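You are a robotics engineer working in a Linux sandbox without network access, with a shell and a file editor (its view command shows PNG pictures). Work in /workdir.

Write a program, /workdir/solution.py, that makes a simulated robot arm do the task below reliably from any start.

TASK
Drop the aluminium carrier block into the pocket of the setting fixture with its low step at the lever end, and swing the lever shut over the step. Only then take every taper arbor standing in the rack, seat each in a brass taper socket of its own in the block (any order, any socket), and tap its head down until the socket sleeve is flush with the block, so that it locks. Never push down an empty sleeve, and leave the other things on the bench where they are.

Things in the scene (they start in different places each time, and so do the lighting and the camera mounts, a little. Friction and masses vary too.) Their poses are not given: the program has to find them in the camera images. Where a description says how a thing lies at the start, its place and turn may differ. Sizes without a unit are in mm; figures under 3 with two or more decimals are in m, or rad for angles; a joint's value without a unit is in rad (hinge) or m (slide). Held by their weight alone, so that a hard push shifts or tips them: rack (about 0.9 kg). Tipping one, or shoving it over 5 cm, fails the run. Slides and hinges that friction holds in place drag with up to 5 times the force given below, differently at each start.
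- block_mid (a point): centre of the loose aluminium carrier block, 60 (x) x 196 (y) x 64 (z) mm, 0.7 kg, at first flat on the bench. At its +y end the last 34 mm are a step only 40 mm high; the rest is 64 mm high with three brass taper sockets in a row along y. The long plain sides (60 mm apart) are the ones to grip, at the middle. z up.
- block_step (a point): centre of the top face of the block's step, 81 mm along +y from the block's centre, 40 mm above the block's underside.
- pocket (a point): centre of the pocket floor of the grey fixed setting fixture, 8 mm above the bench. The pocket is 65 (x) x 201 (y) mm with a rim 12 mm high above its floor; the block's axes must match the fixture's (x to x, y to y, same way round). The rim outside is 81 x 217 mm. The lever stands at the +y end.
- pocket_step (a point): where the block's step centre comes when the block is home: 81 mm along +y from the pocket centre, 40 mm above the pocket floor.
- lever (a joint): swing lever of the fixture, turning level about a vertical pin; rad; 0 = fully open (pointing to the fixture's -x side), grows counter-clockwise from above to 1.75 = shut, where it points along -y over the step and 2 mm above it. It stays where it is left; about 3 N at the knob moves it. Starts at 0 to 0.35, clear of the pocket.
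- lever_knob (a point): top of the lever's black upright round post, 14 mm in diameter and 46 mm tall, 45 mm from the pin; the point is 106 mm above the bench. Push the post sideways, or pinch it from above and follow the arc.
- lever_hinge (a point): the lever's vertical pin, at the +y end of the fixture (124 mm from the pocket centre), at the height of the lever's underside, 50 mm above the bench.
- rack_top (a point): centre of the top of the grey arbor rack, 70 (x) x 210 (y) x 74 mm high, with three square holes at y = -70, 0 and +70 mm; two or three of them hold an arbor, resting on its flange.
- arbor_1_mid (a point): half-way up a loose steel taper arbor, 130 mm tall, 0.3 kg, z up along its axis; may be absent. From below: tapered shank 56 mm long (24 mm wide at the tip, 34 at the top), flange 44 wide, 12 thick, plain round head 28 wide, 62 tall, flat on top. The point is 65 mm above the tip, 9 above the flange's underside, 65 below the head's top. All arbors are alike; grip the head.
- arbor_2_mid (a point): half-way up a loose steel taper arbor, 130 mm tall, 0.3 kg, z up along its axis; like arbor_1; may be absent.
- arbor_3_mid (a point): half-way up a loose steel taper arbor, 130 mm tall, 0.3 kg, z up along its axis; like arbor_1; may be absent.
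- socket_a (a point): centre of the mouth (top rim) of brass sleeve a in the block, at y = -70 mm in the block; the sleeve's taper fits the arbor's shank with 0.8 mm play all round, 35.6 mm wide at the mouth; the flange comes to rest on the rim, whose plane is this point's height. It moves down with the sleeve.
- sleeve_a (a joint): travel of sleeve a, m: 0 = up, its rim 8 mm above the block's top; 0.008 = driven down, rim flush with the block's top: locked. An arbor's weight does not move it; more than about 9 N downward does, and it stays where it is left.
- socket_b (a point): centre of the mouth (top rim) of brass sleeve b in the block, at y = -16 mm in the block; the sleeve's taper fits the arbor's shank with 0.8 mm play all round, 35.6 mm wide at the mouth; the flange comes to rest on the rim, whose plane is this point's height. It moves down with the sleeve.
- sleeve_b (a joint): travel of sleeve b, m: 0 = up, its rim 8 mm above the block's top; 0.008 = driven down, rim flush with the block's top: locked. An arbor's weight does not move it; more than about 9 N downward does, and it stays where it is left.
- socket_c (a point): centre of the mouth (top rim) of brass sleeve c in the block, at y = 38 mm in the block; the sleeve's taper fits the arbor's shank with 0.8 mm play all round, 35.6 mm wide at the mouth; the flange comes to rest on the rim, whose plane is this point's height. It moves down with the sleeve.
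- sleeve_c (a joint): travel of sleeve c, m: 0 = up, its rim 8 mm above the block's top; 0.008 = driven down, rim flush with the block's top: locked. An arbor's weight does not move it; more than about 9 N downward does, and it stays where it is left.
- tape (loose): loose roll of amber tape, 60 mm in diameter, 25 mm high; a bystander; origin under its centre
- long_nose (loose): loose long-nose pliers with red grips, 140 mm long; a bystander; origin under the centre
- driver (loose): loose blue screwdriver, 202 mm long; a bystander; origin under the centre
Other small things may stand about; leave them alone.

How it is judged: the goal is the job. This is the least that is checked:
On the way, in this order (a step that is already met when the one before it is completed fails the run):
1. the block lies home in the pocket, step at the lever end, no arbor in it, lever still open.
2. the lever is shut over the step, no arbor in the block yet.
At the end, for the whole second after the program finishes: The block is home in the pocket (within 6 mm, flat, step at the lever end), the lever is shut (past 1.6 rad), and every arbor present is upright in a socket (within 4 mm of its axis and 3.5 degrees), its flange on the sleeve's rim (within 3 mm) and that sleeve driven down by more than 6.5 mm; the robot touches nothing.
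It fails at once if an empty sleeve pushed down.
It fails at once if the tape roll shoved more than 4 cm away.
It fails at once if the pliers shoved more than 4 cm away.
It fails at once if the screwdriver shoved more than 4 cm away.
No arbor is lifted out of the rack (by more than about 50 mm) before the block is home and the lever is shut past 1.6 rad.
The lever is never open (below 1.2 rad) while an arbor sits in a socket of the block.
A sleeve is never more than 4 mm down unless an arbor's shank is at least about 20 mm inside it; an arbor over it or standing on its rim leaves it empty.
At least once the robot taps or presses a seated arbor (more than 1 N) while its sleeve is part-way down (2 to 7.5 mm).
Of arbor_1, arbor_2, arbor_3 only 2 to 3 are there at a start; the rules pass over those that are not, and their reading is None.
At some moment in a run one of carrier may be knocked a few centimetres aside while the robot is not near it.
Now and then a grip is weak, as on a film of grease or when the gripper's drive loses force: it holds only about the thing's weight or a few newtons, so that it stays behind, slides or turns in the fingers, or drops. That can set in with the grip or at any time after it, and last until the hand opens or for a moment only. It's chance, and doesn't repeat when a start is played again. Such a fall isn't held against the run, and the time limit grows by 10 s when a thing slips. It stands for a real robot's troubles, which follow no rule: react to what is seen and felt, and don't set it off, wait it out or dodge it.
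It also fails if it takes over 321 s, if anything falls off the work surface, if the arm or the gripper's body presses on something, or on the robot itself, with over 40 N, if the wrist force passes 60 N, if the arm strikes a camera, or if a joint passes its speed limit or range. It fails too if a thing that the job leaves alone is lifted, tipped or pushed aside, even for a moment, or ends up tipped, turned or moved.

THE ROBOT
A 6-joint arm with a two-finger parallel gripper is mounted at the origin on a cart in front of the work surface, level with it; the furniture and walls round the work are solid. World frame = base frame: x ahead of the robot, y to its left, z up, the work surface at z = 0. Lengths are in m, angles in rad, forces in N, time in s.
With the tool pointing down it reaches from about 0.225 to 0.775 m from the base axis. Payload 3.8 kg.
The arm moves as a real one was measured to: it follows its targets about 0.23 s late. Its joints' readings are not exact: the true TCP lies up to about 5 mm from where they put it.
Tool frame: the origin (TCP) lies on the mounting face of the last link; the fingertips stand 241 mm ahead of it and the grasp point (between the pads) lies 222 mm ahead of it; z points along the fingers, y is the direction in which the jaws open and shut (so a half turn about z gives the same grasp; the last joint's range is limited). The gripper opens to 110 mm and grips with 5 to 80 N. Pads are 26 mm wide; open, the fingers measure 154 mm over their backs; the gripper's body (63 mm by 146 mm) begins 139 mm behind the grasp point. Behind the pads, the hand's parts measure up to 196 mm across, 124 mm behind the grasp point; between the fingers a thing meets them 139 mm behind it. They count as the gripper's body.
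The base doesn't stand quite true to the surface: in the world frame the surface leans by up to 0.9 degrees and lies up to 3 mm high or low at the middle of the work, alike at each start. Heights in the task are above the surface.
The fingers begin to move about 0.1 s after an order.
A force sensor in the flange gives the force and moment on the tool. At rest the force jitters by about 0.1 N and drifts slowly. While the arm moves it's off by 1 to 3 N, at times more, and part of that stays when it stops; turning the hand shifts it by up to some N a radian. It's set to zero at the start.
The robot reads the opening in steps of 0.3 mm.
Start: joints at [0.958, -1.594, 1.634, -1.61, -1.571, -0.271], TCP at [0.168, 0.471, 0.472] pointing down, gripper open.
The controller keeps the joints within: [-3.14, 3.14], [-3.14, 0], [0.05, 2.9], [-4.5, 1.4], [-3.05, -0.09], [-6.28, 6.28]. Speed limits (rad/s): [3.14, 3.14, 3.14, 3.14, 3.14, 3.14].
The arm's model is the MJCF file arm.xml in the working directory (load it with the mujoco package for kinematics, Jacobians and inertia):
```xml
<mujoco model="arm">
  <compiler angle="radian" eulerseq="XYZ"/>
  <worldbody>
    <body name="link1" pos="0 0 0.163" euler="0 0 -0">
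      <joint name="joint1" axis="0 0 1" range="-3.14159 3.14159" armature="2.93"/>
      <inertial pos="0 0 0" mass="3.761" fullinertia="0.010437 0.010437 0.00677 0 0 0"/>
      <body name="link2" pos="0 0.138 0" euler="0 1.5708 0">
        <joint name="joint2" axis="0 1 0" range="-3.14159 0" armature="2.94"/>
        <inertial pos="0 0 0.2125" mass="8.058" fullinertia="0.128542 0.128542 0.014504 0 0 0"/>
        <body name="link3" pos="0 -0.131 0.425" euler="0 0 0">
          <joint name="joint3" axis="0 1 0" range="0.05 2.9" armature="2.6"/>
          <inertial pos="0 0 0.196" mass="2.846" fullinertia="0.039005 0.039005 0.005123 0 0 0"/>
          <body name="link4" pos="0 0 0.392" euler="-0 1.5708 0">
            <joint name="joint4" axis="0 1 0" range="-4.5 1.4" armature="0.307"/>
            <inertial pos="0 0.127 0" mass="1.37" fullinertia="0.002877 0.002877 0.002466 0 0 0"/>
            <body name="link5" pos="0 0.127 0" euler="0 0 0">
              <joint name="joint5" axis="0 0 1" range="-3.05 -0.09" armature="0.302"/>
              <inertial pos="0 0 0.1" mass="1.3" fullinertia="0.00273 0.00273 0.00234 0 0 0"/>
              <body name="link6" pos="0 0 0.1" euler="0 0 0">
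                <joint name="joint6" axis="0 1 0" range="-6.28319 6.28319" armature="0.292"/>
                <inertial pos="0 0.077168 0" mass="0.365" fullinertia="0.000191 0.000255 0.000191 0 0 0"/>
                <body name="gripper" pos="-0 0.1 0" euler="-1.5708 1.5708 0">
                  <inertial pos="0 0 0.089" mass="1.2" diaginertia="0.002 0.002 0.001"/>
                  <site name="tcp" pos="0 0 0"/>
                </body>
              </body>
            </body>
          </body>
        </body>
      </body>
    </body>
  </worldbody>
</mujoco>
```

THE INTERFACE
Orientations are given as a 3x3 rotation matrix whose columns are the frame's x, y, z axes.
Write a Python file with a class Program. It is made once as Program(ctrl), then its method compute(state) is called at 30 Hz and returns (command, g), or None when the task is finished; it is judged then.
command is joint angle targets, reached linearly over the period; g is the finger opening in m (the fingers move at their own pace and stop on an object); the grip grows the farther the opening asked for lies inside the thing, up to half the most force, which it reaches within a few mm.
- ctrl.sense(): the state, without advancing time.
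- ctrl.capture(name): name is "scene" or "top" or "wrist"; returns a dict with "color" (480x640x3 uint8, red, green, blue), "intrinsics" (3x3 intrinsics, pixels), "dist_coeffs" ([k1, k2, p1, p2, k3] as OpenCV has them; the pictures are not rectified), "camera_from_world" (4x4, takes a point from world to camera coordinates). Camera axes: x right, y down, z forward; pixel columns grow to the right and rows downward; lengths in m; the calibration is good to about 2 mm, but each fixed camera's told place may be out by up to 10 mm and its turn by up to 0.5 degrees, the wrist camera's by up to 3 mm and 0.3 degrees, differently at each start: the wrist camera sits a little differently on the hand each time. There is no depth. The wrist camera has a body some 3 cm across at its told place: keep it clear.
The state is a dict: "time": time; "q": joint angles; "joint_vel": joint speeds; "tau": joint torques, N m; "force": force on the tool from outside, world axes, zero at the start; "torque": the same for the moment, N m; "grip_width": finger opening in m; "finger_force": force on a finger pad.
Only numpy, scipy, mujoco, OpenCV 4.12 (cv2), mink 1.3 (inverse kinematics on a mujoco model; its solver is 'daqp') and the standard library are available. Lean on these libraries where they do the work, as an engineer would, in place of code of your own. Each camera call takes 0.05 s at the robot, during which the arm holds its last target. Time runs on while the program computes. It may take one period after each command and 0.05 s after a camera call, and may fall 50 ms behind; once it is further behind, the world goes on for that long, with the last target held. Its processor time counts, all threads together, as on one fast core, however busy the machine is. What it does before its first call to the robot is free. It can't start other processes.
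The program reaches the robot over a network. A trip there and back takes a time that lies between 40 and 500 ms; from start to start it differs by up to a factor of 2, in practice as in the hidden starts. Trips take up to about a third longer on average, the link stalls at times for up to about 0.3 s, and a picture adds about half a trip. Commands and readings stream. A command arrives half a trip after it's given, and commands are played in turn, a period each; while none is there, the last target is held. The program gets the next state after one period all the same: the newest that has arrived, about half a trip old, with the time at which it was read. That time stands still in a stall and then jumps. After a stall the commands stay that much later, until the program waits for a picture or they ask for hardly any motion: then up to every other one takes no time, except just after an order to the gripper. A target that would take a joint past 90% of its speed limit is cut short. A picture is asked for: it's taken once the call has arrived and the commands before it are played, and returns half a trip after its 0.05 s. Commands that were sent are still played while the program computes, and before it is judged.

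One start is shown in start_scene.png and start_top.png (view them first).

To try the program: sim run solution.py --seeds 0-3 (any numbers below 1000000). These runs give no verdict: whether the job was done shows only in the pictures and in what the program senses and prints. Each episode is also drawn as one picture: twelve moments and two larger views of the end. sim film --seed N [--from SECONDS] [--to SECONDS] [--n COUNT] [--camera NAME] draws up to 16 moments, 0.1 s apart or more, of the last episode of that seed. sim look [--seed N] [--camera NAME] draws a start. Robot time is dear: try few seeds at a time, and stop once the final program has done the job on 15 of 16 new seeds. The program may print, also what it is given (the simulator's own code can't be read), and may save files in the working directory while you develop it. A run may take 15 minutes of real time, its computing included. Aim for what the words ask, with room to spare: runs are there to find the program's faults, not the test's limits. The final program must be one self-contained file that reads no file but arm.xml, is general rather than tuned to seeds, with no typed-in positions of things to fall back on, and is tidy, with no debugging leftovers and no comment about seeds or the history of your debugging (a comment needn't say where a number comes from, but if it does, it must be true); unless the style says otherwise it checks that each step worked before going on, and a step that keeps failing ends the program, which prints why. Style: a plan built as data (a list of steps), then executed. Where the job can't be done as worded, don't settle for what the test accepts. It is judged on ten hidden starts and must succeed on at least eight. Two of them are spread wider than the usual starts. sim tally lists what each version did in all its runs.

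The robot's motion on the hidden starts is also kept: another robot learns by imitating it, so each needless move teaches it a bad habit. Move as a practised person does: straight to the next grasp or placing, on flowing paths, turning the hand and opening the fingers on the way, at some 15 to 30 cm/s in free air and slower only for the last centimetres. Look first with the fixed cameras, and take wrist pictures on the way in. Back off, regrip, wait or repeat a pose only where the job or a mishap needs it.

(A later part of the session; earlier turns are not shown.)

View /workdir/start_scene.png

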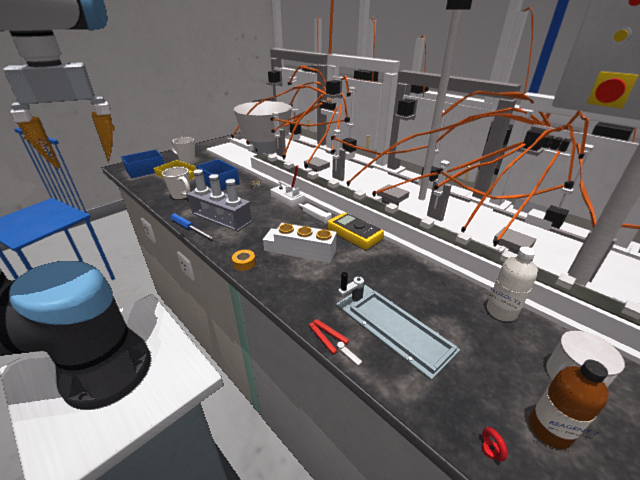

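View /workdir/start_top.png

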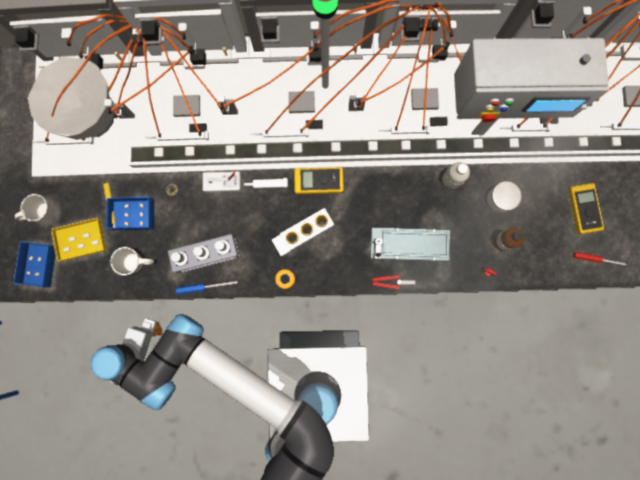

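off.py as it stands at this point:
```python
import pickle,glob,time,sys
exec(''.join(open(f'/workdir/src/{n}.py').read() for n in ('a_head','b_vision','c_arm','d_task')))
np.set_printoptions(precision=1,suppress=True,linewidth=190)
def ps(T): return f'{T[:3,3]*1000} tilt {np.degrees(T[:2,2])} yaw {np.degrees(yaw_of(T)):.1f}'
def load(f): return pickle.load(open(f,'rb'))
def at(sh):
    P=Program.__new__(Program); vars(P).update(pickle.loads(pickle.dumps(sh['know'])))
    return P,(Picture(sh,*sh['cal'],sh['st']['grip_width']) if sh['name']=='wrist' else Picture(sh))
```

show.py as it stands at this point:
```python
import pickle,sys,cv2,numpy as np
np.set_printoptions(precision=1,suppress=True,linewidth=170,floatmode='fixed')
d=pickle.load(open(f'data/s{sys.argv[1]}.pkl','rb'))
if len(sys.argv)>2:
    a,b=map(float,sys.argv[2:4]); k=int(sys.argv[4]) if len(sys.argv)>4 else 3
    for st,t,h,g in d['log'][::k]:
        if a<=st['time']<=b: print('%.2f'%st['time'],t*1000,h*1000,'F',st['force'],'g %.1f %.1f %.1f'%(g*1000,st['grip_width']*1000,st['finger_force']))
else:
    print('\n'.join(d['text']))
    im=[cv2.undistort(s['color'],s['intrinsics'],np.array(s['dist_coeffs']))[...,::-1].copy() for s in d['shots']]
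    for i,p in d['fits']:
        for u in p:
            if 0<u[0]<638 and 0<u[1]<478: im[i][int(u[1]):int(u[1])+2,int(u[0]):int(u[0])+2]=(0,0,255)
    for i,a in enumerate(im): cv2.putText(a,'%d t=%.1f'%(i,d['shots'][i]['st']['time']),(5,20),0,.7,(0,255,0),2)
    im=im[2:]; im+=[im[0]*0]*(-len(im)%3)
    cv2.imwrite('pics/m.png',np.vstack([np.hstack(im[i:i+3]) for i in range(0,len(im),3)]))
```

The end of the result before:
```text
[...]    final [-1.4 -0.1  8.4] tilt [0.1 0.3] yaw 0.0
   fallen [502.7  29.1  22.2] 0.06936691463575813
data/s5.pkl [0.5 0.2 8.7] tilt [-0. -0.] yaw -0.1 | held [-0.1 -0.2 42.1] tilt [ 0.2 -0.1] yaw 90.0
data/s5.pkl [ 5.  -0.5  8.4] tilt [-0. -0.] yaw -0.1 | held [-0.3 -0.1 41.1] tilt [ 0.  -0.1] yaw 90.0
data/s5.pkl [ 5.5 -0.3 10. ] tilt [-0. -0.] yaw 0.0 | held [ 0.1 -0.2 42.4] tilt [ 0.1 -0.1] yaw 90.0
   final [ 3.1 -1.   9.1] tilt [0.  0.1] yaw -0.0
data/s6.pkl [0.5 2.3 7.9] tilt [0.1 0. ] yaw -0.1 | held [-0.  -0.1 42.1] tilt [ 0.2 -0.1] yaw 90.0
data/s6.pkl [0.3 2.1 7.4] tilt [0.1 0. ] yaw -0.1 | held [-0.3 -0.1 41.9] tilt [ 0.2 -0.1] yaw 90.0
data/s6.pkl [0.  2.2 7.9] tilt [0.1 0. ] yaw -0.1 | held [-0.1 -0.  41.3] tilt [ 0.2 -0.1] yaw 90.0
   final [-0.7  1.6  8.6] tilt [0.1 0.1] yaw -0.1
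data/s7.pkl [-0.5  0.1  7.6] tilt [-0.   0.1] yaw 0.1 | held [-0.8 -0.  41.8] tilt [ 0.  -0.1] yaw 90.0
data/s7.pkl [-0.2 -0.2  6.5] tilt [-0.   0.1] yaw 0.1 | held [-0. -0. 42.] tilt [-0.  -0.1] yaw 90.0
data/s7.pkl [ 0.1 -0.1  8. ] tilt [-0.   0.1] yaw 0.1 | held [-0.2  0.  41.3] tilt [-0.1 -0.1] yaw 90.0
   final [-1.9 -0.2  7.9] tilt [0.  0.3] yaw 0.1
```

```bash
cd /workdir; python - <<'E'
from off import *
d=load('data/s5.pkl')
cv2.imwrite('pics/m.png',np.hstack([cv2.resize(d['shots'][i]['color'][:380,230:450,::-1],None,fx=2.2,fy=2.2,interpolation=cv2.INTER_CUBIC) for i in (8,9,10,11)]))
E
python show.py 5 | grep " s  "; python show.py 5 18.6 22.5 3
```

View /workdir/pics/m.png

```text
  0.5 s  survey the bench: done
  4.2 s  grasp the block: done
  8.4 s  drop the block into the pocket: done
  9.9 s  see the block home: done
 12.2 s  shut the lever: done
 15.1 s  count the arbors: done
 16.5 s  grasp arbor 1: done
 20.2 s  seat arbor 1: done
 22.0 s  tap arbor 1 down: done
 25.1 s  grasp arbor 2: done
 28.8 s  seat arbor 2: done
 30.5 s  tap arbor 2 down: done
 33.7 s  grasp arbor 3: done
 37.5 s  seat arbor 3: done
 39.5 s  tap arbor 3 down: done
 40.4 s  withdraw and check the job: done
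18.60 [501.7 369.6 198.0] [515.7 288.4 197.8] F [ 0.4 -0.7 -2.7] g 18.0 25.3 40.0
18.71 [500.4 377.8 198.0] [510.8 318.1 197.9] F [ 0.3  0.2 -2.9] g 18.0 25.3 40.0
18.80 [500.1 379.5 198.0] [506.8 341.4 197.8] F [-0.4  0.5 -2.3] g 18.0 25.3 40.0
19.20 [500.2 379.5 197.0] [500.1 378.8 197.7] F [-0.8 -0.4 -2.3] g 18.0 25.3 40.0
19.30 [500.5 379.6 192.3] [500.0 379.4 197.7] F [-0.6 -0.6 -2.3] g 18.0 25.3 40.0
19.39 [500.9 379.6 182.0] [500.1 379.5 197.2] F [-0.5 -0.8 -2.0] g 18.0 25.3 40.0
19.49 [501.1 379.7 168.1] [500.3 379.6 194.1] F [-0.8 -0.4 -1.7] g 18.0 25.3 40.0
19.60 [501.1 379.7 153.7] [500.8 379.7 186.0] F [-0.4 -0.3 -1.8] g 26.0 25.3 40.0
19.69 [501.1 379.7 141.5] [500.9 379.7 175.1] F [-0.6  0.2 -2.3] g 26.0 25.3 40.0
19.80 [501.1 379.7 132.7] [501.0 379.7 160.4] F [ 0.0 -0.0 -2.2] g 26.0 26.1 10.3
19.89 [501.1 379.7 127.6] [501.0 379.7 148.7] F [-0.6 -0.4 -3.3] g 26.0 26.1 9.8
20.00 [501.1 379.7 125.6] [500.9 379.6 137.7] F [-0.3 -0.8 -2.6] g 26.0 26.1 9.8
20.10 [501.1 379.7 125.2] [500.9 379.6 131.0] F [-0.9 -0.8 -2.9] g 26.0 26.1 9.8
20.19 [501.1 379.7 125.2] [500.9 379.6 127.5] F [-0.5 -0.7 -2.4] g 40.0 26.1 9.7
20.30 [501.1 379.7 128.9] [500.9 379.6 125.7] F [-0.8 -0.7 -2.4] g 40.0 26.1 9.7
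20.40 [501.2 379.7 145.3] [501.0 379.6 125.4] F [-0.5 -0.7  0.1] g 40.0 36.8 0.0
20.49 [501.3 379.7 169.0] [501.0 379.6 127.0] F [-0.2 -0.6 -1.1] g 40.0 39.6 0.0
20.60 [501.4 379.8 182.6] [500.9 379.6 137.7] F [-0.6 -0.4 -1.8] g 40.0 39.9 0.0
20.69 [501.4 379.8 185.0] [501.3 379.7 155.3] F [-0.5 -1.7 -0.8] g 40.0 39.9 0.0
20.80 [501.4 379.8 185.0] [501.8 380.0 173.8] F [-1.4 -1.0  0.9] g 4.0 39.9 0.0
20.89 [501.4 379.8 184.7] [501.7 379.9 181.0] F [-0.6 -0.7  0.8] g 4.0 39.9 0.0
21.00 [501.4 379.8 182.3] [501.5 379.8 183.7] F [-0.6 -0.8  0.1] g 4.0 20.2 0.0
21.10 [501.4 379.8 178.3] [501.4 379.8 184.4] F [-0.4 -0.7  0.1] g 4.0 5.9 0.0
21.19 [501.4 379.8 174.3] [501.5 379.8 184.1] F [-0.3 -0.9  0.3] g 4.0 4.2 0.0
21.30 [501.4 379.8 170.3] [501.4 379.8 182.2] F [-0.0 -0.6  0.4] g 4.0 3.9 0.0
21.40 [501.4 379.8 166.4] [501.4 379.8 179.1] F [-0.1 -0.1  0.4] g 4.0 3.9 0.0
21.49 [501.4 379.8 163.9] [501.5 379.8 176.0] F [-1.1 -0.8  9.6] g 4.0 3.9 5.1
21.60 [501.4 379.8 163.5] [501.7 380.0 172.7] F [-2.4 -1.6 10.6] g 4.0 3.9 4.8
21.70 [501.4 379.8 163.5] [501.7 380.0 169.2] F [-2.0 -1.3  9.5] g 4.0 3.9 4.8
21.80 [501.4 379.8 163.5] [502.0 380.1 167.3] F [-3.1 -1.6 22.1] g 4.0 3.9 10.8
21.90 [501.4 379.8 163.5] [502.2 380.2 167.0] F [-4.7 -2.4 27.9] g 4.0 3.9 13.9
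22.00 [501.4 379.8 163.7] [502.4 380.3 166.8] F [-5.3 -3.0 30.6] g 4.0 3.9 15.2
22.10 [501.4 379.7 167.3] [502.4 380.3 166.7] F [-5.4 -3.0 31.7] g 4.0 3.9 15.7
22.20 [501.7 377.1 176.8] [502.4 380.3 166.9] F [-5.2 -2.9 30.2] g 4.0 3.9 15.1
22.30 [502.9 367.0 188.8] [501.9 380.0 168.0] F [-2.5 -0.7 10.7] g 50.0 3.9 5.4
22.40 [505.2 346.7 195.6] [501.4 378.1 172.6] F [-0.9  0.7 -0.8] g 50.0 3.9 0.0
22.49 [508.3 320.3 197.0] [502.2 372.4 181.6] F [-0.9  0.8  0.3] g 50.0 4.5 0.0
```

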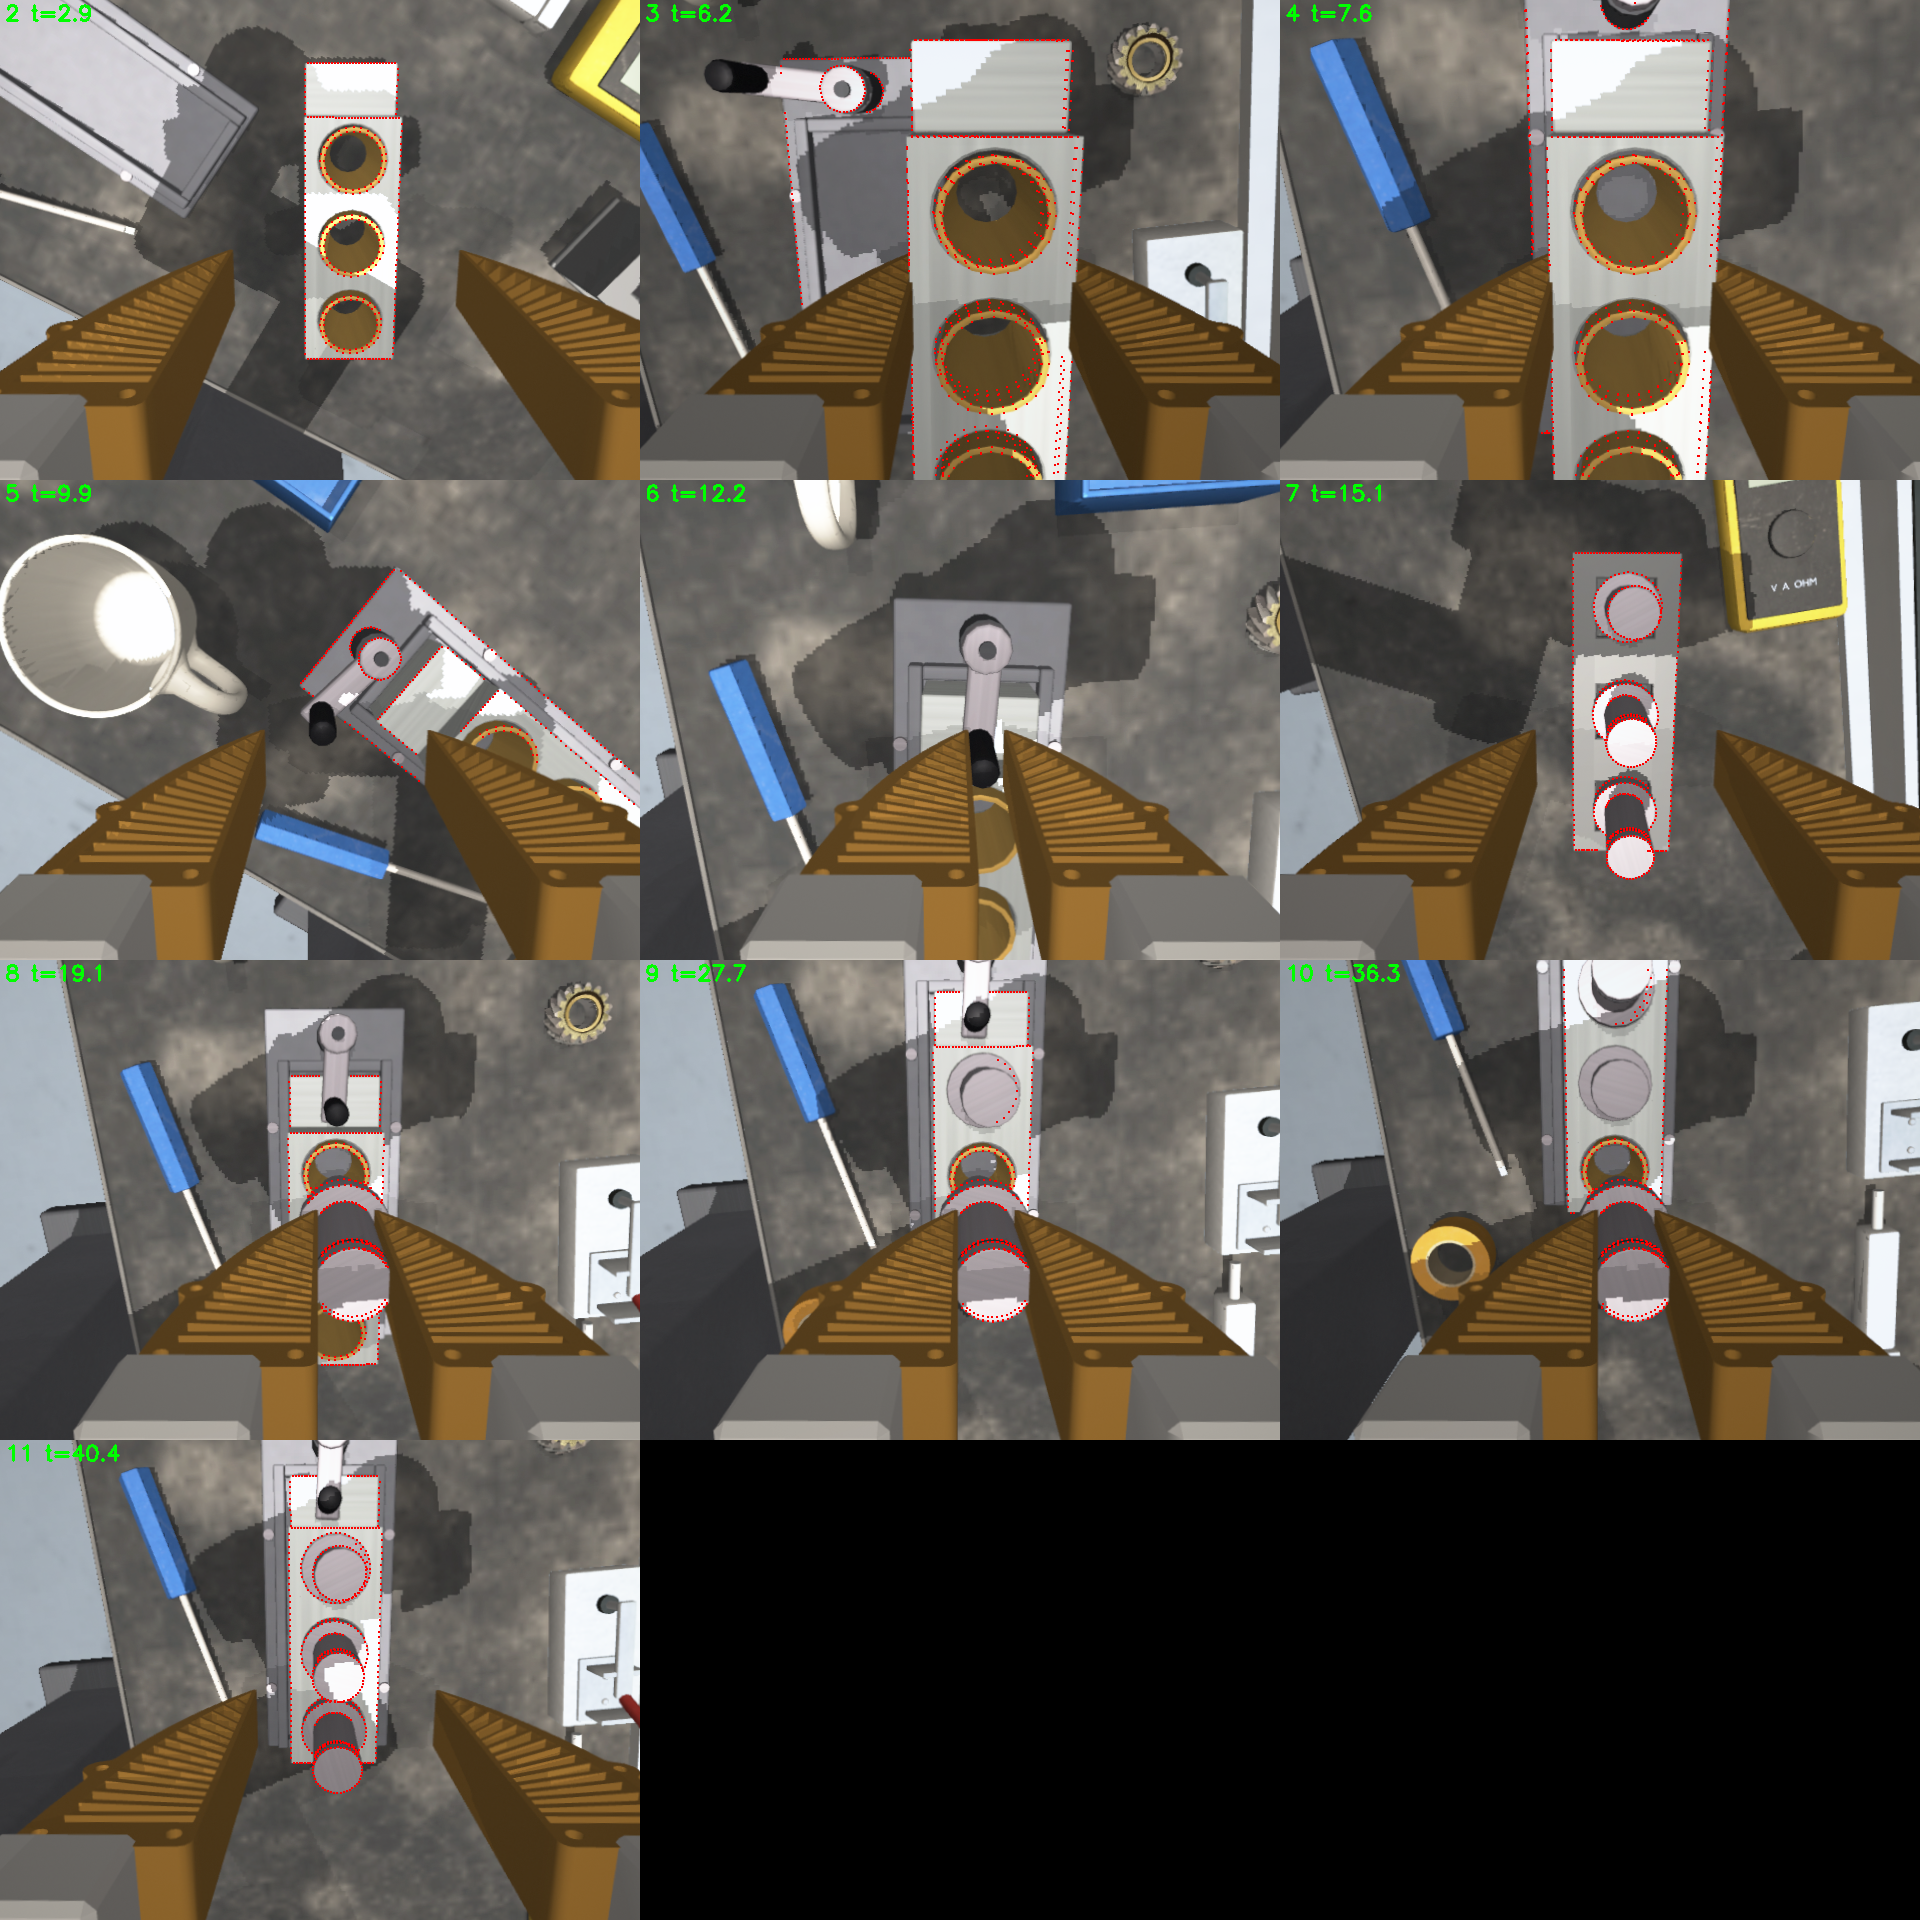

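```bash
cd /workdir; python - <<'E'
from off import *
d=load('data/p1.pkl'); T,S=Picture(d['top']),Picture(d['scene'])
a=cv2.resize(T.color[140:260,170:530,::-1],None,fx=4,fy=4); b=cv2.resize(S.color[130:330,220:580,::-1],None,fx=4,fy=4)
cv2.imwrite('pics/m.png',np.vstack([a,b]).astype(np.uint8))
E
```

View /workdir/pics/m.png

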